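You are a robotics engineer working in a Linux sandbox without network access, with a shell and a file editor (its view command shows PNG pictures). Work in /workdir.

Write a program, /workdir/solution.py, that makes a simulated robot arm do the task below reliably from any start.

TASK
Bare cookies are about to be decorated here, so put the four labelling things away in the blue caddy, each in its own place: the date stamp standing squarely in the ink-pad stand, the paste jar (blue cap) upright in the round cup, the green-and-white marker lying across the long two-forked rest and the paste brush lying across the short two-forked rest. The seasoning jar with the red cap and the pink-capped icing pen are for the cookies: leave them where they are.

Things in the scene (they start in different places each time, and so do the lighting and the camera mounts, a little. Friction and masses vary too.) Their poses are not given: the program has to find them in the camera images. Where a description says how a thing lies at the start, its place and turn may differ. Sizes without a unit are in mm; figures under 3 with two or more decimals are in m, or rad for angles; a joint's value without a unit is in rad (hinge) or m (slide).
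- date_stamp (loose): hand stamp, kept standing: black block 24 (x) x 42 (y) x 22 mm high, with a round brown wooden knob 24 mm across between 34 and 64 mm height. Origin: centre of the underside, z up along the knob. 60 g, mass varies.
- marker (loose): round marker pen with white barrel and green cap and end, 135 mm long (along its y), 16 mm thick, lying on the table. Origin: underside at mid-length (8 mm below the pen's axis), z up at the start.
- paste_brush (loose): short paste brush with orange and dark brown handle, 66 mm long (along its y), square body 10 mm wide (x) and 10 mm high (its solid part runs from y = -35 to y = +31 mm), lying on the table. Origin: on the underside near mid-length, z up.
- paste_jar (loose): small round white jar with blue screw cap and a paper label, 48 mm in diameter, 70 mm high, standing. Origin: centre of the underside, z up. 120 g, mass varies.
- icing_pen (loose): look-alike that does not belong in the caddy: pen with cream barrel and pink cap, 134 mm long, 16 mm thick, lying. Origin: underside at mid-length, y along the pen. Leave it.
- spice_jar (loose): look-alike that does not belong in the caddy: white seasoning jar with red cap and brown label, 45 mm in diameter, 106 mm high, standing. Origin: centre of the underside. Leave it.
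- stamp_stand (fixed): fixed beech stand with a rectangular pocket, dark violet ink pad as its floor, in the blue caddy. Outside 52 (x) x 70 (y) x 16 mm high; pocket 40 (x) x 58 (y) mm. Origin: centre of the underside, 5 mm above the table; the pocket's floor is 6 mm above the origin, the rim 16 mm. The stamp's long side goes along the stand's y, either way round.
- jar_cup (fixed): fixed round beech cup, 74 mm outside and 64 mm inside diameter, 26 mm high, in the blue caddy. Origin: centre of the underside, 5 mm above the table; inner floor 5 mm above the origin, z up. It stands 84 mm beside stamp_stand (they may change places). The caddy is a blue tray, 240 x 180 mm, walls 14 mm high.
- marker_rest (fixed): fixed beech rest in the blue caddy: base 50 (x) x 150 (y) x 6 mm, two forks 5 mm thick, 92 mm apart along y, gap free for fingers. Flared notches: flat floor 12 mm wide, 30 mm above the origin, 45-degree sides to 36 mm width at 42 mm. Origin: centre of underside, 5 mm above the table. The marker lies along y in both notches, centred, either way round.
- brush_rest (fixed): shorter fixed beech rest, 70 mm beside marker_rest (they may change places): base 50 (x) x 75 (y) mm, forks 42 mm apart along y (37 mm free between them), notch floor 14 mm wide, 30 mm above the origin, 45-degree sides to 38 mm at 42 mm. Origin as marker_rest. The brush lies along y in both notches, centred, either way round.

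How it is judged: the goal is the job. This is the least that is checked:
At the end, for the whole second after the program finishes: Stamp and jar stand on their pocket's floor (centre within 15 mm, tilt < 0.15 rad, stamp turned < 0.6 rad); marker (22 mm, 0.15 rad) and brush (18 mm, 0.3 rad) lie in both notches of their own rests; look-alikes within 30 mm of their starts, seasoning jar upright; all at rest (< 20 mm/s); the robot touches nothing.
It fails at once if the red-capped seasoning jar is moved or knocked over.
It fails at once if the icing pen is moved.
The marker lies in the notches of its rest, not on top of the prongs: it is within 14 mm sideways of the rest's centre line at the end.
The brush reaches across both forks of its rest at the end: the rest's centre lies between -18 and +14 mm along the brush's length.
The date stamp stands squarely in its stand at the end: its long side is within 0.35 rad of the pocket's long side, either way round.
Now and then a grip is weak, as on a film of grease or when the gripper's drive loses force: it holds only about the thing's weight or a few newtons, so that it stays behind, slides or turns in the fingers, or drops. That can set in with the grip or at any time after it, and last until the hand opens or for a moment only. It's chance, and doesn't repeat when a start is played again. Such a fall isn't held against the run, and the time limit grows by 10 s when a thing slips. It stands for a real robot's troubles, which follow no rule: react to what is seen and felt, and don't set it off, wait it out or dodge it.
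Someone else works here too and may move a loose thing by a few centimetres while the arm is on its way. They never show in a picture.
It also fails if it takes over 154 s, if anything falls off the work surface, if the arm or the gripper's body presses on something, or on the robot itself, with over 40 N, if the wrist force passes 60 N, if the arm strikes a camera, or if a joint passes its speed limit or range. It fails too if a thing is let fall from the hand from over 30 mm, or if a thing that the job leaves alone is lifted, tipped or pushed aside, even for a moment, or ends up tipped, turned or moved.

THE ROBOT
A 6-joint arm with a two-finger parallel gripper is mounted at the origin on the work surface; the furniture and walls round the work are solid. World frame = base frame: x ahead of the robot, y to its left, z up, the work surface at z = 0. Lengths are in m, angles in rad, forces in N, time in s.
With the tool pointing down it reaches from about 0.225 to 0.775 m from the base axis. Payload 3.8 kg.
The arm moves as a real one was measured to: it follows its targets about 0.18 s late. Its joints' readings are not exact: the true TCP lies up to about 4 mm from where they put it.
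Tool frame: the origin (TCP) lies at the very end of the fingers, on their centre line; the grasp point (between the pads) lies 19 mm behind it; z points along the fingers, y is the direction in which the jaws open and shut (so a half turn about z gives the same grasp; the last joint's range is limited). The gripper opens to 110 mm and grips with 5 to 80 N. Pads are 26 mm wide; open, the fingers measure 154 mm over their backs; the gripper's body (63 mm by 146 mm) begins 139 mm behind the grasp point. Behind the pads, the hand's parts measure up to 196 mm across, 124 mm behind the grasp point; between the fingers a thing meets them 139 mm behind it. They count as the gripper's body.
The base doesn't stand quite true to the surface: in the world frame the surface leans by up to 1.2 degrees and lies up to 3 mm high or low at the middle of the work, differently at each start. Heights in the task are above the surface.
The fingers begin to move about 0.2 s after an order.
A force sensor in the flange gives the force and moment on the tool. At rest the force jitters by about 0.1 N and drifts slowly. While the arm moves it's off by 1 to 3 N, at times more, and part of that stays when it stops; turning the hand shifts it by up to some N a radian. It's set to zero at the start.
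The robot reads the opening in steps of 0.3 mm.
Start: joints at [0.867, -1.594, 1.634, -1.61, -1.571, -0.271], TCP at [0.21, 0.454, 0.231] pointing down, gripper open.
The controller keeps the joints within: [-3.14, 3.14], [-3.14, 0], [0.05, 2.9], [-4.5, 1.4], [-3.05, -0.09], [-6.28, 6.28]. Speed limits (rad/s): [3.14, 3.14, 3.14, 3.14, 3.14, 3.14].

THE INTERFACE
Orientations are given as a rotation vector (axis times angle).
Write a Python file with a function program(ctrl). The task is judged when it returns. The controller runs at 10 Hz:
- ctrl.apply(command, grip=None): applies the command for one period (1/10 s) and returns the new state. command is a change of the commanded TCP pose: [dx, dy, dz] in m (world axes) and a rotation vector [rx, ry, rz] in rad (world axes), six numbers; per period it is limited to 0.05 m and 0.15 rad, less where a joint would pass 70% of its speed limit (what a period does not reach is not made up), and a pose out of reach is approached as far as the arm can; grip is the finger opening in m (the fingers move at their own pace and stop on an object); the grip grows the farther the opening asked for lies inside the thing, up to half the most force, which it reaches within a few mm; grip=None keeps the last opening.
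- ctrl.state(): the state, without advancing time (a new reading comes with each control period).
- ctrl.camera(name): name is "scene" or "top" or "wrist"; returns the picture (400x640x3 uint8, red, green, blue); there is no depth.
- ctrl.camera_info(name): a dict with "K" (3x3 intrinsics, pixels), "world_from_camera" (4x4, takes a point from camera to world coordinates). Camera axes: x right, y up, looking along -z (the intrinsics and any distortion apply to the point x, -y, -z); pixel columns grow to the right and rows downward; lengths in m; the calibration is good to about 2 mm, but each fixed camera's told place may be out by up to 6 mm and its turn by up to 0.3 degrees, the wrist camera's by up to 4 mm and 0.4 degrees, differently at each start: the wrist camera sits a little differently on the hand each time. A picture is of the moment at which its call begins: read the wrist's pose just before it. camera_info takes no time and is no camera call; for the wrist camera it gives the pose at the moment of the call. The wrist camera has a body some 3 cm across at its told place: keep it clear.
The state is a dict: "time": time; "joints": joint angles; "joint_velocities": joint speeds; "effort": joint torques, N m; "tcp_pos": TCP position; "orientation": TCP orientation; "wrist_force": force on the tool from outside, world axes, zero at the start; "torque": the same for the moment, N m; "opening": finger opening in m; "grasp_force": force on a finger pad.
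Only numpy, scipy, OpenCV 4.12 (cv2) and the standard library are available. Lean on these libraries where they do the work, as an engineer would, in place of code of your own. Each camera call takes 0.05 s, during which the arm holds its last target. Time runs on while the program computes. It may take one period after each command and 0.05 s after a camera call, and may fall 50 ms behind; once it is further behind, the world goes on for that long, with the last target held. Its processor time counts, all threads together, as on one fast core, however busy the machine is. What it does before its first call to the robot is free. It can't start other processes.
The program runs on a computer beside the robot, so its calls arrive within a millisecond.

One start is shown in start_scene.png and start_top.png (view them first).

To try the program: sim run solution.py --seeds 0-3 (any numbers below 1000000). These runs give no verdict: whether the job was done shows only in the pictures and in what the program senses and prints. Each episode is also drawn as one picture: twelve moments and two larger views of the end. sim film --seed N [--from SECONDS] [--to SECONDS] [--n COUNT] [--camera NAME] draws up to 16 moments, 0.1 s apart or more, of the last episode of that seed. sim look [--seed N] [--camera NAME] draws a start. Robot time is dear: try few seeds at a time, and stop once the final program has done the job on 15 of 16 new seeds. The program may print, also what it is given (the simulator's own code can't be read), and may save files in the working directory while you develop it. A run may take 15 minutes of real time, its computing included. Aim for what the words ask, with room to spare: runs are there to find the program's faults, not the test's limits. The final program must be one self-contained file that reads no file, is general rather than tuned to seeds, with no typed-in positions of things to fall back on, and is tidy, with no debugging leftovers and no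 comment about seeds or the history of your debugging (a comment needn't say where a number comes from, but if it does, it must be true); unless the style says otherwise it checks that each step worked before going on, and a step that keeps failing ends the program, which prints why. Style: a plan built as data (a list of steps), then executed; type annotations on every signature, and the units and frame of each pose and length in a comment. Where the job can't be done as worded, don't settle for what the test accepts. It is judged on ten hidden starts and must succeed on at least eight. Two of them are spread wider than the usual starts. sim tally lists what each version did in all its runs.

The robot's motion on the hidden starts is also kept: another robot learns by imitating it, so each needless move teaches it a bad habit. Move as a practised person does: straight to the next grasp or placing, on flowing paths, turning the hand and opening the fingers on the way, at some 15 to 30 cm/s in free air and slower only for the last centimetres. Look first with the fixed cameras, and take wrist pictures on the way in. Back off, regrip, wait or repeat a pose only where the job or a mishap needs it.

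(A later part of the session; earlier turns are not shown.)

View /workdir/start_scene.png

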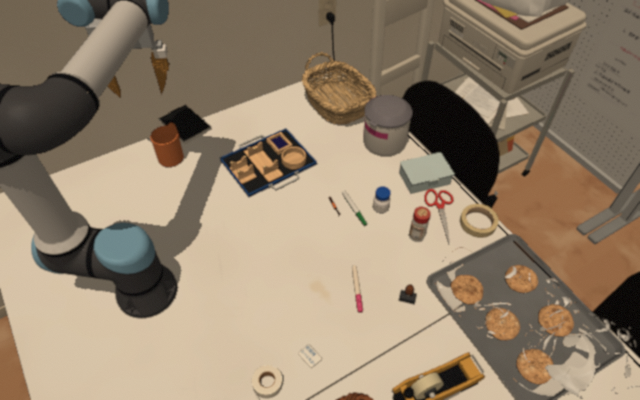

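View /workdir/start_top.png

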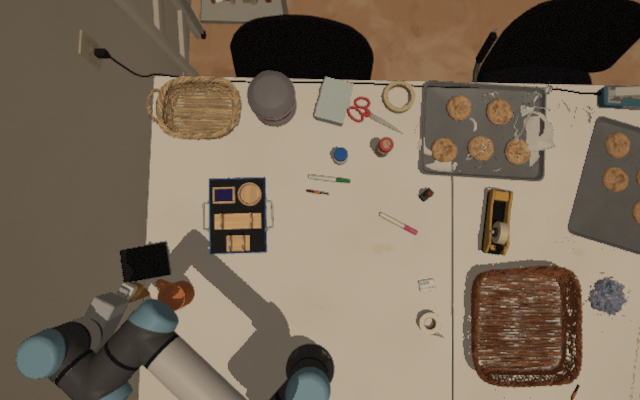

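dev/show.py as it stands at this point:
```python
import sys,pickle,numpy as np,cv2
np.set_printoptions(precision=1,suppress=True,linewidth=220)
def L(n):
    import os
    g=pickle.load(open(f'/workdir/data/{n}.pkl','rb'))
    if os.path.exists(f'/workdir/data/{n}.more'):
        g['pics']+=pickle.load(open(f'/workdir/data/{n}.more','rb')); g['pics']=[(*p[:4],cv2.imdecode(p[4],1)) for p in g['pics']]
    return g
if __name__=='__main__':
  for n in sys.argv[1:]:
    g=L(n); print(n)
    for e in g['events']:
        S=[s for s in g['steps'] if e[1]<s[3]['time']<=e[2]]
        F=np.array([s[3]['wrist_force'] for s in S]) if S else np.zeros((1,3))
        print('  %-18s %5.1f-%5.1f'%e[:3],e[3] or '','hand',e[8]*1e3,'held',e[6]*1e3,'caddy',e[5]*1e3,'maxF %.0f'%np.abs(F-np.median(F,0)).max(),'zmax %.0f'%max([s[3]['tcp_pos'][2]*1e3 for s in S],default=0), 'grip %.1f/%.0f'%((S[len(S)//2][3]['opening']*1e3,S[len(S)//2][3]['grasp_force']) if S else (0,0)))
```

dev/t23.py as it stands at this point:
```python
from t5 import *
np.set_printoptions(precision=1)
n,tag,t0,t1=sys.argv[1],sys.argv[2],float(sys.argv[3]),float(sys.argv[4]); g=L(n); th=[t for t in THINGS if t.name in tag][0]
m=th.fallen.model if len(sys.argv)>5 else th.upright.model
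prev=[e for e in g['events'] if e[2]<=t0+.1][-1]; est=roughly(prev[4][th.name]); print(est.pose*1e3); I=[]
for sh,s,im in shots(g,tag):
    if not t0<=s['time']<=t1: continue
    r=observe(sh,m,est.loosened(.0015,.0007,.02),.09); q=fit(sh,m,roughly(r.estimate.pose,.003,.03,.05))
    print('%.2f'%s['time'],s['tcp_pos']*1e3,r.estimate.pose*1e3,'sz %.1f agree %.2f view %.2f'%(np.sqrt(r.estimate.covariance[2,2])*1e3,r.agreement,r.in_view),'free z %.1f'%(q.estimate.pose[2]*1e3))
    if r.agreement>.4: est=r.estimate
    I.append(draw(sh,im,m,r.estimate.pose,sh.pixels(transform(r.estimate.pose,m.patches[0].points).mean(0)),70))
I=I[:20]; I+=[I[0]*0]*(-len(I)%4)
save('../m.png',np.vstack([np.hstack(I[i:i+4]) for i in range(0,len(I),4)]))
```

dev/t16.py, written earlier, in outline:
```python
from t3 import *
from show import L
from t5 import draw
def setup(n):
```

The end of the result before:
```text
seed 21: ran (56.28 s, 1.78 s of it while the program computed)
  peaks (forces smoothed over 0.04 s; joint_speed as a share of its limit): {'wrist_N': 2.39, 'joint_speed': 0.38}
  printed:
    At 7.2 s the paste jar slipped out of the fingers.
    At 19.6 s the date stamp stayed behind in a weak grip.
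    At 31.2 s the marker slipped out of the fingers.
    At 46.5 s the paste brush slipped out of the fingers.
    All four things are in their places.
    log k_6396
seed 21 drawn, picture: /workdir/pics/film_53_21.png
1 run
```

```bash
cd /workdir/dev && python3 show.py k_6396 | cut -c1-150; cd ..; sed -n 1,62p solution.py; awk 'length>104{print FNR": "$0}' solution.py; python3 -m pyflakes solution.py
```

View /workdir/pics/film_53_21.png

```text
k_6396
  Survey               0.0-  0.0  hand [ 209.7  453.9  231.1 1138.    -0. ] held [0. 0. 0. 0.] caddy [ 505.   322.9    1.  6076.6] maxF 0 zmax 0 grip 
  Pick paste jar       0.0-  5.6  hand [ 687.7 -106.7   28.5 1138.     0. ] held [  0.    0.  -30.1   0. ] caddy [ 505.   322.9    1.  6076.6] maxF 2 
  Place paste jar      5.6-  7.2 the paste jar slipped out of the fingers hand [ 633.1  127.3  124.2 1138.    -0. ] held [  0.    0.  -30.1   0. ] cad
  Find paste jar       7.2-  9.0  hand [ 616.3   91.2  150.  1137.9   -0. ] held [  0.    0.  -30.1   0. ] caddy [ 505.   322.9    1.  6076.6] maxF 2 
  Pick paste jar       9.0- 11.2  hand [ 656.7   69.7   26.5 1138.    -0. ] held [  0.1   0.  -30.1   0. ] caddy [ 505.   322.9    1.  6076.6] maxF 2 
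  Place paste jar     11.2- 14.5  hand [ 572.7  341.6   40.4 1138.     0. ] held [  0.1   0.  -30.1   0. ] caddy [ 497.7  315.4   -4.6 6068. ] maxF 2 
  Pick date stamp     14.5- 18.6  hand [ 544.2 -137.2   14.6 1005.7   -0. ] held [  0.2   0.  -15.    0. ] caddy [ 497.7  315.4   -4.6 6068. ] maxF 2 
  Place date stamp    18.6- 19.6 the date stamp stayed behind in a weak grip hand [ 544.2 -137.2   43.9 1005.6    0. ] held [  0.2   0.  -15.    0. ] 
  Find date stamp     19.6- 20.0  hand [ 544.2 -137.2   42.4 1005.7    0. ] held [  0.2   0.  -15.    0. ] caddy [ 497.7  315.4   -4.6 6068. ] maxF 1 
  Pick date stamp     20.0- 21.4  hand [ 543.5 -137.1   14.7 1013.3    0. ] held [  0.1   0.  -15.1   0. ] caddy [ 497.7  315.4   -4.6 6068. ] maxF 2 
  Place date stamp    21.4- 25.0  hand [ 555.2  259.6   28.4 1357.2    0. ] held [  0.1   0.  -15.1   0. ] caddy [ 498.2  315.4   -5.  6069.2] maxF 3 
  Pick marker         25.0- 28.9  hand [ 486.4 -203.7    3.7 2149.4    0.2] held [   0.2    0.    -2.6 3141.6] caddy [ 498.2  315.4   -5.  6069.2] max
  Place marker        28.9- 31.2 the marker slipped out of the fingers hand [ 483.3  247.6  110.2 1407.5   -0.1] held [   0.2    0.    -2.6 3141.6] ca
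  Find marker         31.2- 32.9  hand [ 474.6  208.8  150.  1350.6   -0. ] held [   0.2    0.    -2.6 3141.6] caddy [ 498.9  314.2   -5.1 6068.7] max
  Pick marker         32.9- 37.0  hand [443.4 191.8   8.1 997.1   0. ] held [   0.1    0.    -2.7 3141.6] caddy [ 498.9  314.2   -5.1 6068.7] maxF 1 z
  Place marker        37.0- 39.6  hand [ 480.8  317.7   38.6 1356.     0. ] held [   0.1    0.    -2.7 3141.6] caddy [ 498.   314.4   -4.5 6068. ] max
  Pick paste brush    39.6- 44.0  hand [ 470.  -296.     7.6  242.3   -0. ] held [ 0.1  0.  -2.6 -0. ] caddy [ 498.   314.4   -4.5 6068. ] maxF 2 zmax
  Place paste brush   44.0- 46.5 the paste brush slipped out of the fingers hand [ 422.7  229.3  111.7 1262.    -0.1] held [ 0.1  0.  -2.6 -0. ] caddy
  Find paste brush    46.5- 48.2  hand [ 413.6  190.4  150.  1341.9   -0. ] held [ 0.1  0.  -2.6 -0. ] caddy [ 499.3  313.3   -4.6 6067.6] maxF 1 zmax
  Pick paste brush    48.2- 50.4  hand [ 405.8  157.8    4.4 1214.5    0. ] held [ 0.1  0.  -2.6  0. ] caddy [ 499.3  313.3   -4.6 6067.6] maxF 2 zmax
  Place paste brush   50.4- 53.2  hand [ 413.   331.8   37.6 1353.9    0. ] held [ 0.1  0.  -2.6  0. ] caddy [ 498.3  313.3   -4.  6067.7] maxF 2 zmax
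  Withdraw            53.2- 54.1  hand [ 413.2  331.9  125.8 1353.9   -0.3] held [ 0.1  0.  -2.6  0. ] caddy [ 498.3  313.3   -4.  6067.7] maxF 2 zmax
"""Put the paste jar, date stamp, marker and paste brush away in the blue caddy.

The fixed cameras find everything roughly. The wrist camera, whose mount is calibrated on the
fingers that it sees, corrects each grasp and each placing on the way in. The job is the list of
steps PLAN, which `execute` runs; a step that goes wrong puts recovery steps at the list's head.

Units are m, rad, N and s, except where a comment or docstring says mm.
Frames, all with z up:
  world  the robot's base frame.
  model  origin under the middle of a thing, x along its length.
  caddy  origin under the middle of the tray, x along its length towards the cup and the stand.
  hand   origin at the TCP, x towards the wrist camera, y the way the jaws move.
Columns are upright cylinders that stand in for a shape when clearances are worked out.
A pose is [x, y, z, yaw]. A hand pose is [x, y, z, yaw, pitch] in the world frame; the pitch is
about the jaws' axis, zero with the fingers pointing down.
"""
from __future__ import annotations

from collections import Counter
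from dataclasses import dataclass, replace
from typing import Any, Callable, Iterator, Protocol

import cv2
import numpy as np
from scipy.optimize import least_squares
from scipy.spatial.transform import Rotation

Array = np.ndarray
Colour = Callable[[Array], Array]  # white-balanced RGB (..., 3) -> one number for each pixel

MM = 1e-3                              # m
PERIOD = 0.1                           # s between commands
WORK_MIDDLE = np.array([0.5, 0, 0])    # m, world: the middle of the arm's reach ahead of it
WORK_REACH = 0.55                      # m to either side of it in which things are sought
ARM_REACH = (0.2, 0.82)                # m from the base axis
CRUISE_SPEED = 0.28                    # m/s
CREEP_SPEED = 0.02                     # m/s at the end of a descent
TURN_SPEED = 1.1                       # rad/s
ACCELERATION = 0.7                     # m/s^2
SIDE_MARGIN = 0.012                    # m kept beside obstacles
TOP_MARGIN = 0.022                     # m kept above obstacles
LOOK_AHEAD = 0.015                     # m above that margin at which a descent is already straight
PICK_ROOM = 0.024                      # m by which the fingers open wider than what they will grip
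TIGHT_ROOM = 0.015                     # m, the same in cramped places and to let go
TOUCH_FORCE = 7.0                      # N upwards that ends a descent
BUMP_FORCE = 20.0                      # N in any direction that ends any move
FIRM_GRIP = 12.0                       # N on a pad, below which a thing is not lifted
RELEASE_HEIGHT = 0.002                 # m above its slot at which a thing is let go
MAX_YAW = 4.5                          # rad either way, well within the last joint's range
GOOD_FIT = 0.68                        # share of edges that fit when a thing is as expected
SOUND_FIT = 0.5                        # the same among the fingers or the fixtures, which hide some
FAIR_FIT = 0.4                         # the same when it is recognised but may be askew
MAX_TRIES = 6                          # of one step, after which the program gives up


# ------------------------------------------------------------------------------------ geometry

def wrap(angle: Any, period: float = 2 * np.pi) -> Any:
    """The equivalent angle nearest to zero (rad)."""
    return (angle + period / 2) % period - period / 2
```

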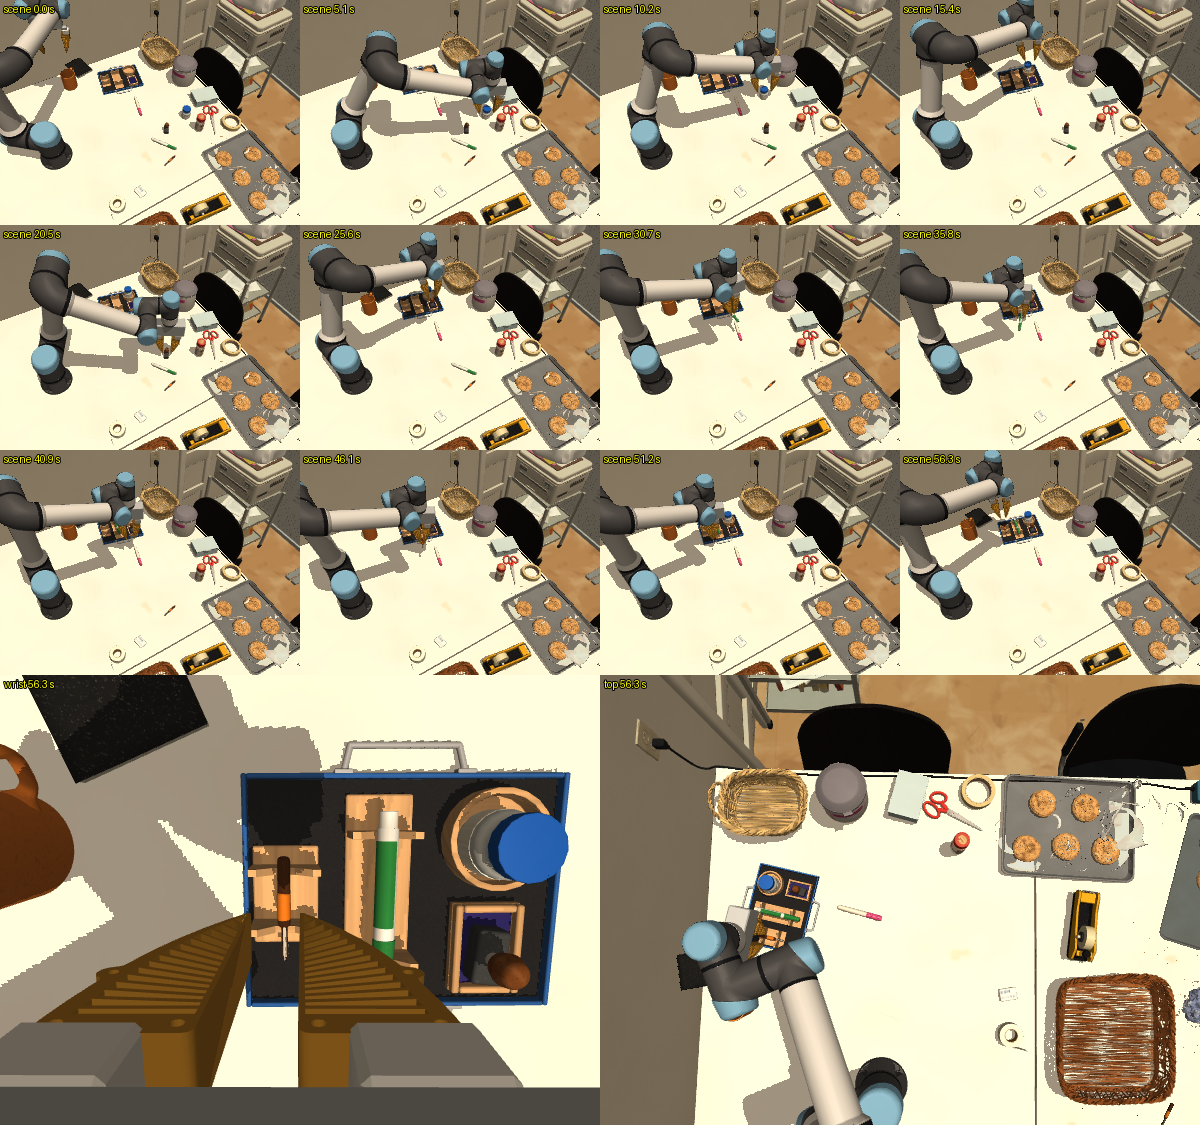

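```bash
cd /workdir/dev && python3 t23.py k_6396 'Pick marker' 32.9 37.0; cat > t34.py <<'E'
from t16 import *
np.set_printoptions(precision=0)
g,j=setup('k_6396'); m=MARKER_MODEL; truth=[e for e in g['events'] if e[0]=='Pick marker'][-1][4]['marker']
for k,p in enumerate(g['pics']):
    if p[1]=='wrist' and 32.5<p[2]['time']<37:
        sh,im,s=shot(g,j,k); row=''
        for v,q in search(sh,m,truth,.12):
            r=confirm(sh,m,roughly(q,.003,.003)); d=compose(invert(truth),r.estimate.pose); row+=' | sc %.2f ag %.2f x %.0f yaw %.1f'%(v,r.agreement,d[0]*1e3,wrap(d[3]))
        print('%.1f'%s['time'],row)
E
python3 t34.py
```

View /workdir/m.png

```text
[ 474.5  252.    27.9 4168.7]
33.04 [474.6 208.9 149.8] [ 484.6  243.5   26.7 3954.3] sz 5.0 agree 0.43 view 0.75 free z 9.7
33.39 [474.8 224.3 131.8] [ 476.9  249.6   25.  4094.5] sz 4.8 agree 0.56 view 0.75 free z 21.7
33.74 [474.4 248.7  93.2] [ 445.7  194.3   18.2 4140.7] sz 3.6 agree 0.81 view 0.80 free z 14.0
34.09 [467.6 236.7  73.9] [ 445.4  194.    17.7 4145.6] sz 3.7 agree 0.88 view 0.80 free z 16.5
34.44 [454.  206.4  64.8] [ 444.2  192.1   15.5 4145.1] sz 3.6 agree 0.78 view 1.00 free z 3.1
34.79 [449.  195.7  56.6] [ 442.8  189.8    9.5 4132.2] sz 3.3 agree 0.78 view 1.00 free z -13.9
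35.14 [448.3 195.3  48.8] [ 440.4  187.7    1.1 4140.4] sz 2.9 agree 0.80 view 1.00 free z -14.7
35.49 [447.5 195.   40.5] [ 438.2  185.5   -7.  4144.2] sz 2.1 agree 0.95 view 1.00 free z -14.3
35.84 [446.2 194.3  31.6] [ 437.   184.1  -11.1 4143. ] sz 1.5 agree 1.00 view 1.00 free z -14.6
36.19 [445.  193.3  22.7] [ 436.5  183.7  -12.  4143.8] sz 1.2 agree 1.00 view 1.00 free z -13.3
32.9  | sc 1.00 ag 0.67 x 28 yaw 3.1
33.0  | sc 1.00 ag 0.69 x 28 yaw 3.1
33.4  | sc 1.00 ag 0.64 x 98 yaw 3.1 | sc 0.94 ag 0.70 x 29 yaw 3.1
33.7  | sc 1.00 ag 0.86 x 100 yaw -3.1 | sc 1.00 ag 0.50 x 31 yaw -3.1
34.1  | sc 1.00 ag 0.86 x 100 yaw -3.1 | sc 0.75 ag 0.40 x 35 yaw 3.1
34.4  | sc 1.00 ag 0.57 x 98 yaw -3.1 | sc 0.74 ag 0.38 x 36 yaw 3.1
34.8  | sc 1.00 ag 0.60 x 90 yaw -3.0 | sc 0.73 ag 0.38 x 36 yaw 3.1
35.1  | sc 1.00 ag 0.57 x 97 yaw -3.1 | sc 0.70 ag 0.47 x 27 yaw 3.1
35.5  | sc 1.00 ag 0.57 x 90 yaw -3.1 | sc 0.72 ag 0.51 x 27 yaw 3.1
35.8  | sc 1.00 ag 0.57 x 90 yaw -3.0 | sc 0.71 ag 0.53 x 27 yaw 3.1
36.2  | sc 1.00 ag 0.57 x 90 yaw -3.0 | sc 1.00 ag 0.53 x 28 yaw 3.1
```

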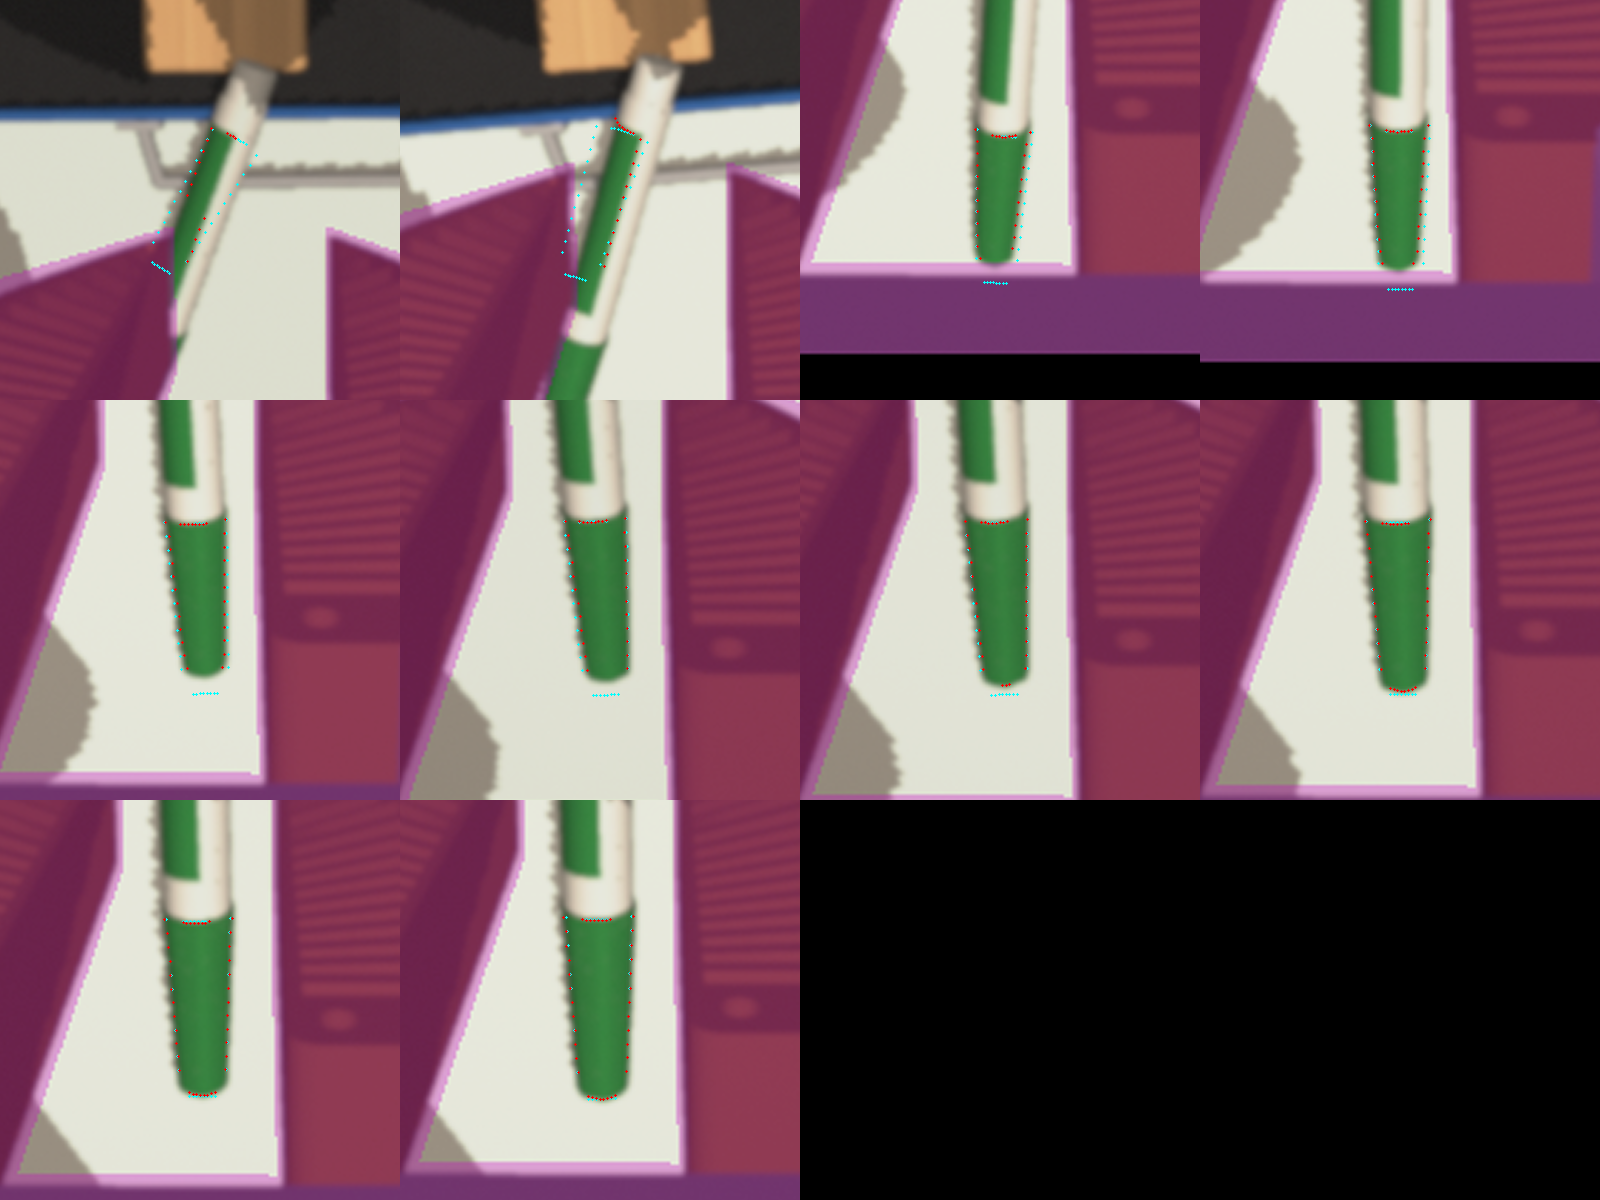

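```bash
cd /workdir; sed -n '62,130p;268,490p' solution.py
```

```bash
cd /workdir; sed -n '/^def both_ways/,/^class Crossings/p;/^def confirm/,/^class Flight/p' solution.py
```

```text

def transform(pose: Array, points: Array) -> Array:
    """Points (N, 3; m) given in the frame of each pose (..., 4), in its parent frame (..., N, 3)."""
    x, y, z, yaw = (pose[..., i, None] for i in range(4))
    cos, sin = np.cos(yaw), np.sin(yaw)
    a, b, c = points.T
    return np.stack([x + cos * a - sin * b, y + sin * a + cos * b, z + c], axis=-1)


def compose(parent: Array, child: Any) -> Array:
    """A pose given in the frame `parent`, in the frame that `parent` is given in."""
    return np.append(transform(parent, np.array([child[:3]]))[0], parent[3] + child[3])


def invert(pose: Array) -> Array:
    """The pose of the parent frame in the frame `pose`."""
    return compose(np.array([0, 0, 0, -pose[3]]), np.append(-pose[:3], 0))


def matrix(position: Array, rotation: Rotation) -> Array:
    """The 4x4 form of a position (m) and a rotation."""
    result = np.eye(4)
    result[:3, :3], result[:3, 3] = rotation.as_matrix(), position
    return result


def hand_rotation(hand: Array) -> Rotation:
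    """The orientation of a hand pose in the world frame."""
    return Rotation.from_euler("ZY", hand[3:])


def grid(xs: Any, ys: Any, z: float) -> Array:
    """Points (m) at every combination of xs and ys, at height z (all mm)."""
    return np.array([(x, y, z) for x in xs for y in ys], float) * MM


def ring(x: float, y: float, z: float, radius: float, count: int = 12) -> Array:
    """Points (m) on a level circle (all mm)."""
    turn = np.linspace(0, 2 * np.pi, count, endpoint=False)
    return np.c_[x + radius * np.cos(turn), y + radius * np.sin(turn), np.full(count, z)] * MM


def columns(points: Array, radius: float) -> Array:
    """Upright cylinders [x, y, z, radius] (m) that end at `points` (m), of one radius (mm)."""
    return np.c_[points, np.full(len(points), radius * MM)]


def placed(bulk: Array, pose: Array) -> Array:
    """Columns (m) given in the frame `pose`, in its parent frame."""
    return np.c_[transform(pose, bulk[:, :3]), bulk[:, 3]]


def box_round(points: Array, margin: float) -> Array:
    """The corners (m) of a box from z = 0 up to the points (m), with a margin (m) at its sides."""
    xs, ys, zs = np.c_[points.min(axis=0) - margin, points.max(axis=0) + margin]
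    return np.array([(x, y, z) for x in xs for y in ys for z in (0, zs[1] - margin)])


def turned(yaw: float, near: float, period: float) -> float:
    """The yaw that is as good as `yaw` and nearest to `near` (rad); any is if the period is 0."""
    return near + (wrap(yaw - near, period) if period else 0)


# -------------------------------------------------------------------------------------- colour
# Pictures are divided by the colour of the work surface, which so becomes (1, 1, 1).

R, G, B = range(3)


    """The side of an upright cylinder with its top at z (all mm)."""
    return Edge(contrast, ring(x, y, z, radius, 32), depth * MM, ring(0, 0, 0, 1 / MM, 32))


# The figures of the models are in mm, in the model frame.

PEN_BULK = columns(grid(np.linspace(-60, 60, 9), [0], 16), 9)
PEN_BARREL = grid(np.linspace(-58, 18, 15), [0], 8)

JAR_MODEL = Model(
    (Patch(blue, np.r_[ring(0, 0, 70, 6, 3), ring(0, 0, 70, 16)]),
     Patch(other_than(blue), ring(0, 0, 65, 33))),
    (replace(round_edge(coolness, 0, 0, 70, 20.7, 12), top_only=True),),
    columns(grid([0], [0], 70), 24), period=0)

STAMP_MODEL = Model(
    (Patch(brown, np.r_[grid([0], [0], 56), ring(0, 0, 54, 5, 5)]),
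     Patch(dark, grid([-17, -10, 10, 17], [-8], 20)),
     Patch(dark, grid([-17, -10, 10, 17], [8], 20)),
     Patch(other_than(brown), np.r_[grid([-24, 24], [-9, 9], 22), grid([0], [-24, 24], 40)], 0.2),
     Patch(bare, np.r_[grid([-15, 0, 15], [-21, 21], 11), grid([-31, 31], [-8, 8], 11)], 0.5)),
    (*box_edges(blackness, 0, 0, 40.3, 23, 20, 17), round_edge(redness, 0, 0, 49, 11.3, 4)),
    np.r_[columns(grid([0], [0], 64), 12), columns(grid([-11, 11], [0], 22), 15)], period=np.pi)

MARKER_MODEL = Model(
    (Patch(green, grid(np.linspace(26.5, 63, 7), [-3, 3], 9)),
     Patch(other_than(green), np.r_[grid([30, 45, 60], [-14, 14], 8), grid([12, 77], [-3, 3], 8)])),
    (line_edge(greenness, (25, -7.35), (63, -5.65), 8, count=12),
     line_edge(greenness, (63, 5.65), (25, 7.35), 8, count=12),
     line_edge(greenness, (67.5, -3), (67.5, 3), 12, 8),
     line_edge(greenness, (22.6, 3), (22.6, -3), 15.5)),
    PEN_BULK, pale_body=PEN_BARREL)

BRUSH_MODEL = Model(
    (Patch(orange, grid(np.linspace(-9, 3, 4), [-1, 1], 6)),
     Patch(dark, grid(np.linspace(12, 28, 5), [-1, 1], 6)),
     Patch(other_than(orange), grid([-8, 2], [-11, 11], 5), 0.3),
     Patch(dark, grid([-22, -28, -34], [0], 5), 0.7),
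     Patch(bare, grid([-28, -15, -3, 10, 25], [-10], 3), 0.5),
     Patch(bare, grid([-28, -15, -3, 10, 25], [10], 3), 0.5)),
    (line_edge(blackness, (-11, -3.85), (29, -3.85), 5, count=12),
     line_edge(blackness, (29, 3.85), (-11, 3.85), 5, count=12),
     line_edge(dimness, (32.35, -1.5), (32.35, 1.5), 7, 4, count=6),
     line_edge(warmth, (7.65, -2), (7.65, 2), 9, count=6),
     line_edge(warmth, (-12.15, 2), (-12.15, -2), 9, count=6),
     line_edge(dimness, (-40.75, 1), (-40.75, -1), 2.2, count=3)),
    columns(grid(np.linspace(-28, 28, 6), [0], 10), 7))

FALLEN_JAR_MODEL = Model(
    (Patch(blue, np.r_[grid([22, 27, 32], [-14, 14], 39), grid([22, 27, 32], [-5, 5], 44)]),
     Patch(bare, grid([-20, -6, 8], [-12, 0, 12], 46), 0.2),
     Patch(other_than(blue), grid([-15, 8], [-12, 0, 12], 46)),
     Patch(other_than(blue), grid([27], [-32, 32], 24))),
    (line_edge(coolness, (35, -10), (35, 10), 44, 40),
     line_edge(coolness, (19, 10), (19, -10), 44),
     line_edge(coolness, (23, -21), (31, -21), 24, count=6),
     line_edge(coolness, (31, 21), (23, 21), 24, count=6)),
    columns(grid([-14, 14], [0], 48), 26), pale_body=grid(np.linspace(-28, 10, 15), [0], 24))

FALLEN_STAMP_MODELS = tuple(Model(  # on the block's broad side and on its narrow side
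    (Patch(brown, grid([10, 17, 24], [-4, 4], 20)),
     Patch(dark, grid([-27, -21, -15], np.array([-0.4, -0.15, 0.15, 0.4]) * width, height)),
     Patch(other_than(brown), grid([-27, -17], [-8, 8], height)),
     Patch(bare, grid([8, 17, 26], [-21, 21], 6), 0.5)),
    (*box_edges(blackness, middle, 0, 20.4, width, height, height - 3),
     line_edge(redness, (12, -10.8), (22, -10.8), 11),
     line_edge(redness, (22, 10.8), (12, 10.8), 11),
     line_edge(redness, (30.8, -3), (30.8, 3), 12, 2)),
    np.r_[columns(grid([-21], [-10, 10], height + 3), 15), columns(grid([0, 18], [0], 24), 13)])
    for middle, width, height in ((-20.7, 40, 21), (-19, 23, 40)))

SPICE_JAR_MODEL = Model(
    (Patch(warm, np.r_[ring(0, 0, 104, 6, 3), ring(0, 0, 104, 15)]),
     Patch(red, ring(0, 0, 104, 18)),
     Patch(other_than(red), ring(0, 0, 106, 5, 4), 0.3),
     Patch(other_than(warm), ring(0, 0, 95, 38))),
    (), columns(grid([0], [0], 106), 30), period=0)

ICING_PEN_MODEL = Model(
    (Patch(pink, grid(np.linspace(28, 62, 7), [-3, 3], 9)),
     Patch(other_than(pink), np.r_[grid([30, 45, 60], [-14, 14], 8), grid([10, 78], [-3, 3], 8)])),
    (), PEN_BULK + (0, 0, 0, 5 * MM), pale_body=PEN_BARREL)


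@dataclass(frozen=True, eq=False)
class Layout:
    """One arrangement of the fixtures in the caddy."""
    model: Model
    slots: dict[str, Array]  # the pose of each thing when it is put away, caddy frame


def make_layout(stand_y: float, long_x: float, short_x: float) -> Layout:
    """The caddy with the stand at `stand_y` and the rests at `long_x`, `short_x` (mm, caddy frame)."""
    end_x, cup_y, across = 67.5, -stand_y, np.array([-16, 0, 16])
    model = Model(
        (Patch(violet, grid(end_x + 0.7 * across, stand_y + 1.2 * across, 11)),
         Patch(warm, ring(end_x, cup_y, 20, 26)),
         Patch(warm, grid(long_x + across, [-66, -20, 20, 66], 11)),
         Patch(warm, grid(short_x + across, [-30, 0, 30], 11)),
         Patch(other_than(warm), grid(short_x + across, [-70, -55, 55, 70], 5)),
         Patch(dark, grid([20, 105], [-70, -20, 20, 70], 5))),
        (*box_edges(warmth, end_x, stand_y, 52, 70, 21, 16),
         round_edge(warmth, end_x, cup_y, 31, 37, 26),
         *box_edges(warmth, long_x, 0, 50, 150, 11, 6),
         *box_edges(warmth, short_x, 0, 50, 75, 11, 6),
         *box_edges(coolness, 1.2, 0, 239.3, 178.7, 14, 12, count=16)),
        np.r_[columns(grid(np.linspace(-100, 100, 6), np.linspace(-88, 88, 6), 21), 26),
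              columns(grid([end_x], [cup_y], 31), 37),
              columns(grid(long_x + across, [-46, 46], 47), 9),
              columns(grid(short_x + across, [-21, 21], 47), 9)])
    # The heights lie a few mm above the fixtures' floors, as the camera puts the caddy that much low.
    places = {"paste jar": (end_x, cup_y, 12.5), "date stamp": (end_x, stand_y, 16),
              "marker": (long_x, 0, 38.5), "paste brush": (short_x, 0, 37)}
    return Layout(model, {name: np.r_[np.multiply(at, MM), np.pi / 2] for name, at in places.items()})


LAYOUTS = [make_layout(stand_y, *rests)
           for stand_y in (-42, 42) for rests in ((-87.5, -17.5), (-17.5, -87.5))]


@dataclass(frozen=True, eq=False)
class Grip:
    """One way of gripping a thing."""
    width: float                     # m between the jaws
    tcp: tuple[float, float, float]  # m, model frame
    turn: float = 0.0                # rad: the hand's yaw, model frame
    pitch: float = 0.0               # rad, of the hand
    period: float = np.pi            # rad of yaw after which it is as good; 0 if any yaw will do

    def hand(self, pose: Array, near_yaw: float) -> Array:
        """The hand pose for a thing at a world pose, turned least from a yaw (rad)."""
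        yaw = turned(pose[3] + self.turn, near_yaw, self.period)
        return np.r_[transform(pose, np.array([self.tcp]))[0], yaw, self.pitch]


@dataclass(frozen=True, eq=False)
class Stance:
    """A way in which a thing may rest."""
    model: Model
    grips: tuple[Grip, ...]    # the first is the usual one; the others are for cramped places
    base: Array | None = None  # m, model frame: the middle of the underside, if it has fallen over


@dataclass(frozen=True, eq=False)
class Thing:
    """A thing to put away."""
    name: str
    tolerance: tuple[float, float, float]  # m along, m across and rad that it may be off its slot
    upright: Stance                        # as it is at the start and in its slot
    fallen: tuple[Stance, ...] = ()        # only tall things can fall over

    def __repr__(self) -> str:
        return self.name


JAR = Thing(
    "paste jar", (0.010, 0.010, np.pi),
    Stance(JAR_MODEL, (Grip(0.048, (0, 0, 0.030), period=0),)),
    (Stance(FALLEN_JAR_MODEL, (Grip(0.048, (0, 0, 0.013), pitch=0.45, period=2 * np.pi),),
            np.array([-0.035, 0, 0.024])),))
STAMP = Thing(
    "date stamp", (0.008, 0.008, 0.22),
    Stance(STAMP_MODEL, (Grip(0.024, (0, 0, 0.015)), Grip(0.042, (0, 0, 0.013), np.pi / 2))),
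    tuple(Stance(model, (Grip(0.024, (0.010, 0, 0.008), pitch=0.45, period=2 * np.pi),),
                 np.array([-0.032, 0, 0.012])) for model in FALLEN_STAMP_MODELS))
MARKER = Thing(  # gripped clear of both forks; by its tail only with the cap in the camera's view
    "marker", (0.012, 0.007, 0.1),
    Stance(MARKER_MODEL, tuple(Grip(0.016, (x, 0, 0.0025), period=np.pi if x >= 0 else 2 * np.pi)
                               for x in (0, 0.026, -0.026, -0.066, 0.066))))
BRUSH = Thing(
    "paste brush", (0.009, 0.007, 0.2),
    Stance(BRUSH_MODEL, (Grip(0.010, (0, 0, 0.0025)), Grip(0.066, (0, 0, 0.0025), np.pi / 2))))
THINGS = (JAR, STAMP, MARKER, BRUSH)
LOOK_ALIKES = {"seasoning jar": SPICE_JAR_MODEL, "icing pen": ICING_PEN_MODEL}


FINGER_SECTIONS = np.array([(-1, 0.5), (42, 26), (98, 46), (157, 46)])  # mm: height, thickness


def hand_edges(opening: float) -> tuple[Edge, ...]:
    """The outline of the hand as the wrist camera sees it at an opening (m), in the hand frame."""
    lines = [((22.4, -15, 158), (22.4, 35, 158), (1, 0, 0))]  # mm: start, end, outward
    for side in (-1, 1):
        y = side * (opening / MM / 2 + 0.35)
        lines += [((-10, y, 0), (10, y, 0), (0, -side, 0)),
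                  ((-12.8, y, 4), (-12.8, y, 45), (-1, 0, 0)),
                  ((-12.9, y, 60), (-12.9, y, 105), (-1, 0, 0)),
                  ((13, y + side * 3.9, 4), (13, y + side * 16.75, 28), (1, 0, 0))]
    return tuple(Edge(dimness, np.linspace(start, end, 8) * MM, 0, np.tile(outward, (8, 1)))
                 for start, end, outward in lines)


def hand_blinds(opening: float) -> list[Array]:
    """Corners (m, hand frame) of the convex parts of the hand that block the wrist camera's view."""
    pad = opening / MM / 2
    fingers = [np.concatenate([grid([-14.5, 14.5], [side * (pad - 0.5), side * (pad + thickness)], z)
                               for z, thickness in FINGER_SECTIONS]) for side in (-1, 1)]
    return [*fingers, grid([-30, 23], [-100, 100], 158)]


def hand_bulk(opening: float) -> Array:
    """The fingers at an opening (m) as columns [x, y, underside, radius] (m, hand frame)."""
    steps = ((0, 0), (20, 12), (55, 25))  # mm: height above the TCP, distance outside the pad
    return np.concatenate([columns(grid([0], [0], 0), 14)] + [
        columns(grid([0], np.array([-1, 1]) * (opening / MM / 2 + out), z), 14) for z, out in steps])


def finger_gap(hand: Array, opening: float, obstacles: Array) -> float:
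    """The least gap (m) from the fingers at a hand pose and opening (m) to columns (m, world)."""
    x, y, top = transform(invert(hand), obstacles[:, :3]).T
    back = opening / 2 + np.interp(top, *FINGER_SECTIONS.T * MM)
    gaps = np.hypot(np.maximum(np.abs(x) - 0.014, 0), np.maximum(np.abs(y) - back, 0)) - obstacles[:, 3]
    return float(gaps[top > 0].min(initial=np.inf))


# -------------------------------------------------------------------------------------- vision

@dataclass(frozen=True, eq=False)
class Shot:
    """One picture and the camera that took it."""
    rgb: Array     # white-balanced; NaN where the view is blocked
    K: Array       # intrinsics, pixels
    camera: Array  # 4x4 pose of the camera (m) in the frame that is measured in
```

```text
def both_ways(model: Model, pose: Array, angles: Any) -> Array:
    """The pose swung by each of the angles (rad), and then its reverse likewise."""
    return np.array([swung(model, pose, way + angle) for way in (0, np.pi) for angle in angles])


def shading(shot: Shot, model: Model, poses: Array) -> Array:
    """How much light and shade runs along every third of the pale body in view, at each pose (N, 4)."""
    across = grid([0], np.linspace(-2, 2, 19) * model.bulk[:, 3].max() / MM, 0)
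    points = (model.pale_body[:, None] + across).reshape(-1, 3)
    shade = lightness(shot.colours(shot.pixels(transform(poses, points))))
    slopes = np.diff(np.log(shade + 0.05).reshape(len(poses), 3, -1, len(across)))
    return np.nansum(np.fmin.reduce(np.abs(np.median(slopes, axis=2)), axis=1), axis=1)


def is_reversed(shot: Shot, model: Model, pose: Array) -> bool:
    """Whether the pale body's colour or shading clearly runs the other way than at `pose`."""
    poses = both_ways(model, pose, (0, -0.06, 0.06))
    ahead, behind = score(shot, model.patches, poses[[0, 3]])
    if min(ahead, behind) < 0.5 * max(ahead, behind):
        return bool(behind > ahead)
    ahead, behind = shading(shot, model, poses).reshape(2, 3).max(axis=1)
    body = shot.colours(shot.pixels(transform(pose, model.pale_body)))
    return bool(behind > 2.5 * ahead + 0.1 and np.isfinite(body).mean() > 0.6)


@dataclass(frozen=True, eq=False)
class Crossings:
def confirm(shot: Shot, model: Model, prior: Estimate) -> Fit:
    """The fit from `prior` or from its reverse; its agreement is cut where the colours belie it."""
    result = fit(shot, model, prior)
    reverse = replace(prior, pose=swung(model, result.estimate.pose, np.pi))
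    if model.pale_body is not None:
        if is_reversed(shot, model, result.estimate.pose):
            result = fit(shot, model, reverse)
    elif model.period > np.pi and result.agreement < 0.9:
        other = fit(shot, model, reverse)
        result = other if other.agreement > result.agreement + 0.1 else result
    essential = tuple(patch for patch in model.patches if patch.floor == 0)
    borne_out = ramp(score(shot, essential, result.estimate.pose), 0.08, 0.3) * (result.in_view > 0.4)
    return replace(result, agreement=float(borne_out * result.agreement))


def observe(shot: Shot, model: Model, prior: Estimate, reach: float) -> Fit:
    """The best fit of a thing where it is expected, or else within `reach` (m) of there."""
    fits = [confirm(shot, model, prior)]
    if fits[0].agreement < GOOD_FIT:
        height = max(np.sqrt(prior.covariance[2, 2]), 0.002)
        for _, pose in search(shot, model, prior.pose, reach)[:2]:
            if model.pale_body is not None and np.cos(pose[3] - prior.pose[3]) < 0:
                pose = swung(model, pose, np.pi)
            fits.append(confirm(shot, model, roughly(pose, 0.003, height)))
    return max(fits, key=lambda one: one.agreement)


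def isolation(top: Shot, model: Model, pose: Array) -> float:
    """The share of bare surface on an oval round a thing at a world pose."""
    reach = (np.abs(model.bulk[:, :2]) + model.bulk[:, 3:]).max(axis=0) + 0.02  # m
    oval = ring(0, 0, 0, 1 / MM, 32) * np.append(reach, 0)
    return float(np.nan_to_num(bare(top.colours(top.pixels(transform(pose, oval))))).mean())


def locate(top: Shot, scene: Shot, model: Model, least_score: float, taken: Array) -> Array | None:
    """The world pose of a thing that stands alone on the surface, from both fixed cameras.

    Glare may wash it out in either view, so each puts forward candidates. Places within the
    columns `taken` (m, world) belong to something else.
    """
    def near(shot: Shot, pose: Array) -> tuple[float, Array]:
        return next(iter(search(shot, model, pose, 0.025)), (0.0, pose))

    pairs = [(found, near(scene, found[1])) for found in search(top, model, WORK_MIDDLE, WORK_REACH)]
    pairs += [(near(top, found[1]), found) for found in search(scene, model, WORK_MIDDLE, WORK_REACH)]
    ranked = []
    for (above, top_pose), (aslant, scene_pose) in pairs:
        pose = top_pose if above > 0.3 * aslant else scene_pose
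        if (np.linalg.norm(taken[:, :2] - pose[:2], axis=1) > taken[:, 3]).all():
            value = max(above, aslant) * (0.25 + 0.75 * min(above, aslant))
            ranked.append((value * isolation(top, model, pose) ** 2, pose))
    value, pose = max(ranked, key=lambda pair: pair[0], default=(0, None))
    if value < least_score:
        return None
    if model.pale_body is not None:
        poses = both_ways(model, pose, np.linspace(-0.24, 0.24, 17))
        return poses[np.argmax(shading(top, model, poses) + shading(scene, model, poses))]
    return fit(top, model, roughly(pose, 0.005, MM)).estimate.pose if model.edges else pose


def find_clutter(top: Shot) -> Array:
    """Columns (m, world) over whatever is broad and dark; heights are unknown and left zero."""
    points, rgb = top.plan_view(WORK_MIDDLE, WORK_REACH, 0.01)
    covered = (lightness(rgb) < 0.75).astype(np.uint8)
    disc = cv2.getStructuringElement(cv2.MORPH_ELLIPSE, (9, 9))
    return columns(points[cv2.morphologyEx(covered, cv2.MORPH_OPEN, disc) > 0], 8)


def calibrate_mount(shot: Shot, opening: float) -> Array | None:
    """The wrist camera's true pose (4x4, m, hand frame) from a shot measured in the hand frame."""
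    doubt = np.array([0.002] * 3 + [0.0035] * 3)  # m and rad
    edges, origin, error = hand_edges(opening), np.zeros(4), np.zeros(6)

    def corrected(by: Array) -> Shot:
        return replace(shot, camera=shot.camera @ matrix(by[:3], Rotation.from_rotvec(by[3:])))

    for span in (16, 8, 3, 2):
        found = find_edges(corrected(error), edges, origin, span)
        error = least_squares(
            lambda e: np.r_[found.residuals(corrected(e), origin, span / 3), e / doubt],
            error, x_scale=doubt, method="lm", ftol=1e-4).x
    return corrected(error).camera if found.agreement(corrected(error), origin) > 0.6 else None


# -------------------------------------------------------------------------------------- routes

# (extra height, sweep) in m, from the lowest and roundest arch to the highest and squarest
ARCH_SHAPES = ((0, 0.16), (0.015, 0.16), (0.015, 0.09), (0.03, 0.09), (0.03, 0.04), (0.05, 0.01))


def lowest_clear(hands: Array, bulk: Array, obstacles: Array) -> Array:
    """The lowest TCP height (m, world) at each hand pose at which `bulk` passes over the obstacles.

    `bulk` is columns by their undersides in the hand frame, `obstacles` by their tops in the world.
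    """
    centres = transform(hands, bulk[:, :3])[..., None, :2]
    gaps = np.linalg.norm(centres - obstacles[:, :2], axis=-1) - bulk[:, 3:] - obstacles[:, 3]
    tops = np.where(gaps < SIDE_MARGIN, obstacles[:, 2], 0.005)
    return (tops - bulk[:, 2:3]).max(axis=(-1, -2)) + TOP_MARGIN


def arch(start: Array, goal: Array, heights: Array, sweep: float) -> tuple[Array, float, float]:
    """Hand poses up from `start`, across and down to `goal`, with rounded corners.

    `heights` (m, world) are the top of the straight rise, the two corners and the top of the
    straight descent; `sweep` (m) is how far the corners may reach along the way across. Also
    gives the lengths (m) of the straight rise and descent.
    """
    rise, first, second, descent = np.c_[[start[:2], start[:2], goal[:2], goal[:2]], heights]
    cut = (second - first) * min(0.5, sweep / (np.linalg.norm(second - first) + 1e-9))
    t = np.linspace(0, 1, 30)[:, None]
    corners = [(1 - t) ** 2 * a + 2 * t * (1 - t) * b + t ** 2 * c
               for a, b, c in ((rise, first, first + cut), (second - cut, second, descent))]
    knots = np.concatenate([[start[:3]], *corners, [goal[:3]]])
    along = np.r_[0, np.cumsum(np.linalg.norm(np.diff(knots, axis=0), axis=1))]
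    turn = np.abs(goal - start)[3:].max() + 1e-6
    spacing = np.clip(0.02 * (along[-2] - along[1]) / turn, MM, 0.004)  # m; finer where the hand turns
    even = np.linspace(0, along[-1], int(along[-1] / spacing) + 5)
    share = ramp(even, along[1], along[-2] + 1e-6)[:, None]
    angles = start[3:] + (goal[3:] - start[3:]) * share ** 2 * (3 - 2 * share)
    path = np.c_[np.transpose([np.interp(even, along, axis) for axis in knots.T]), angles]
    return path, along[1], along[-1] - along[-2]


@dataclass(frozen=True, eq=False)
class Route:
    """A timed path of the hand."""
    hands: Array    # (N, 5) hand poses
    times: Array    # (N,), s
    left: Array     # (N,), m of path still ahead
    rise: float     # m at its start that go straight up
    descent: float  # m at its end that go straight down


def timed(hands: Array, rise: float, descent: float, creep: float | None) -> Route:
    """Time a path within the limits of speed and acceleration.

    If it lands, it slows to CREEP_SPEED at `creep` (m) before its end.
    """
    moves = np.diff(hands, axis=0)
    lengths = np.linalg.norm(moves[:, :3], axis=1) + 1e-9
    left = np.r_[np.cumsum(lengths[::-1])[::-1], 0]
    bend = np.linalg.norm(np.diff(moves[:, :3] / lengths[:, None], axis=0), axis=1) / lengths[1:]
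    turn = np.linalg.norm(moves[1:, 3:], axis=1) / lengths[1:]
    room = left + np.inf if creep is None else np.maximum(left - creep, 0)
    speed = np.minimum(CRUISE_SPEED, CREEP_SPEED + 2 * room + 25 * room ** 2)
    speed[1:-1] = np.min([speed[1:-1], np.sqrt(1.5 * ACCELERATION / (bend + 1e-9)),
                          TURN_SPEED * np.cos(hands[1:-1, 4]) / (turn + 1e-9)], axis=0)
    speed[[0, -1]] = 0.01
    speed = np.sqrt((speed ** 2 + 2 * ACCELERATION * np.abs(left[:, None] - left)).min(axis=1))
    times = np.r_[0, np.cumsum(2 * lengths / (speed[:-1] + speed[1:]))]
    return Route(hands, times, left, rise, descent)


def plan_route(start: Array, goal: Array, bulk: Array, obstacles: Array,
               lift: float = 0, creep: float = 0) -> Route:
    """The lowest and roundest arch between two hand poses that keeps `bulk` off the obstacles.

    It begins by going straight up for at least `lift` (m); a landing creeps its last `creep` (m).
    """
    if np.linalg.norm(goal[:2] - start[:2]) < 0.004 and np.abs(goal[3:] - start[3:]).max() < 0.1:
        return timed(np.linspace(start, goal, 20), 0, max(start[2] - goal[2], 0) + LOOK_AHEAD, creep)
    floor = lowest_clear(np.linspace(start, goal, 40), bulk, obstacles)
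    landing = goal[2] < floor[-1]
    rise, descent = max(start[2] + lift, floor[0]), floor[-1] + LOOK_AHEAD if landing else goal[2]
    bow = min(0.04, 0.2 * np.linalg.norm(goal[:2] - start[:2]) + 0.01)
    for extra, sweep in ARCH_SHAPES:
        cruise = floor.max() + extra
        corners = max(cruise, rise + bow * (rise > start[2])), max(cruise, descent + bow * landing)
        hands, up, down = arch(start, goal, np.array([rise, *corners, descent]), sweep)
        if is_clear(hands, up, down, bulk, obstacles):
            break
    return timed(hands, up, down, creep if landing else None)


def is_clear(hands: Array, rise: float, descent: float, bulk: Array, obstacles: Array) -> bool:
    """Whether a path keeps clear between its straight rise and descent (m long)."""
    along = np.r_[0, np.cumsum(np.linalg.norm(np.diff(hands[:, :3], axis=0), axis=1))]
    free = hands[(along > rise) & (along < along[-1] - descent)][::3]
    return bool((free[:, 2] > lowest_clear(free, bulk, obstacles) - 0.008).all())


# ------------------------------------------------------------------------------------- the arm

class Arm:
    """The controller, with the commanded hand pose kept track of."""

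    def __init__(self, ctrl: Any) -> None:
        self.ctrl = ctrl
        self.state: dict[str, Any] = ctrl.state()
        self.target = np.r_[self.state["tcp_pos"], self._rotation().as_euler("ZYX")[:2]]  # hand pose
        self.aim = self._rotation()     # the commanded orientation, world frame
        self.stride = np.zeros(5)       # the target's last change
        self.blank: Shot | None = None  # the wrist camera's calibrated view, hand frame

    def _rotation(self) -> Rotation:
        return Rotation.from_rotvec(self.state["orientation"]) * Rotation.from_rotvec([0, np.pi, 0])

    @property
    def frame(self) -> Array:
        """The measured hand frame (4x4, m) in the world."""
        return matrix(self.state["tcp_pos"], self._rotation())

    @property
    def pose(self) -> Array:
        """The measured hand pose."""
        return np.r_[self.state["tcp_pos"],
                     self.target[3:] + wrap(self._rotation().as_euler("ZYX")[:2] - self.target[3:])]

    @property
    def opening(self) -> float:
        """The measured opening (m)."""
        return float(self.state["opening"])

    @property
    def has_arrived(self) -> bool:
        """Whether the hand, which lags, is as good as at its target."""
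        return bool(np.linalg.norm(self.state["tcp_pos"] - self.target[:3]) < 0.003
                    and (self._rotation() * self.aim.inv()).magnitude() < 0.02)

    def step(self, hand: Array, grip: float | None = None) -> None:
        """Command a hand pose, as far as one period allows, and an opening (m)."""
        move = hand - self.target
        move /= max(1, np.linalg.norm(move[:3]) / 0.045, np.linalg.norm(move[3:]) / 0.14)
        aim = hand_rotation(self.target + move)
        self.state = self.ctrl.apply([*move[:3], *(aim * self.aim.inv()).as_rotvec()], grip)
        self.target, self.aim, self.stride = self.target + move, aim, move

    def hold(self, periods: int, grip: float | None = None) -> None:
        """Keep the commanded pose."""
        for _ in range(periods):
            self.step(self.target, grip)

    def resync(self) -> None:
        """Come to rest and take up the controller's target anew, as it may have cut a command short."""
        for _ in range(6):
            if np.abs(self.state["joint_velocities"]).max() > 0.005:
                self.hold(1)
        self.target, self.aim = self.pose, self._rotation()

    def brake(self, grip: float | None = None) -> None:
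        """Come to a smooth stop without going any lower, and command an opening (m)."""
        stride = np.where(np.arange(5) == 2, np.maximum(self.stride, 0), self.stride)
        for share in (0.6, 0.25, 0) if self.stride.any() else ():
            self.step(self.target + share * stride, grip)

    def fixed_shot(self, name: str) -> Shot:
        """A picture by one of the cameras, measured in the world frame as the robot is told it."""
        info = self.ctrl.camera_info(name)
        return Shot(white_balance(self.ctrl.camera(name)), info["K"], info["world_from_camera"])

    def hand_shot(self) -> tuple[Shot, Array]:
        """A wrist picture measured in the hand frame, and that frame (4x4, m) in the world."""
        self.state = self.ctrl.state()
        frame = self.frame
        lag = np.linalg.norm((self.target - self.pose) * (1, 1, 0.3, 0.1, 0.3))  # m; grows with speed
        shot = replace(self.fixed_shot("wrist"), camera=self.blank.camera, doubt=1 + lag / 0.008)
        return shot.without(hand_blinds(self.opening)), frame

    def view_of(self, model: Model, pose: Array) -> float:
        """The share of a model's edges at a world pose that a wrist picture would show now."""
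        return self.blank.without(hand_blinds(self.opening)).moved(self.frame).view_of(model, pose)


class Flight:
```

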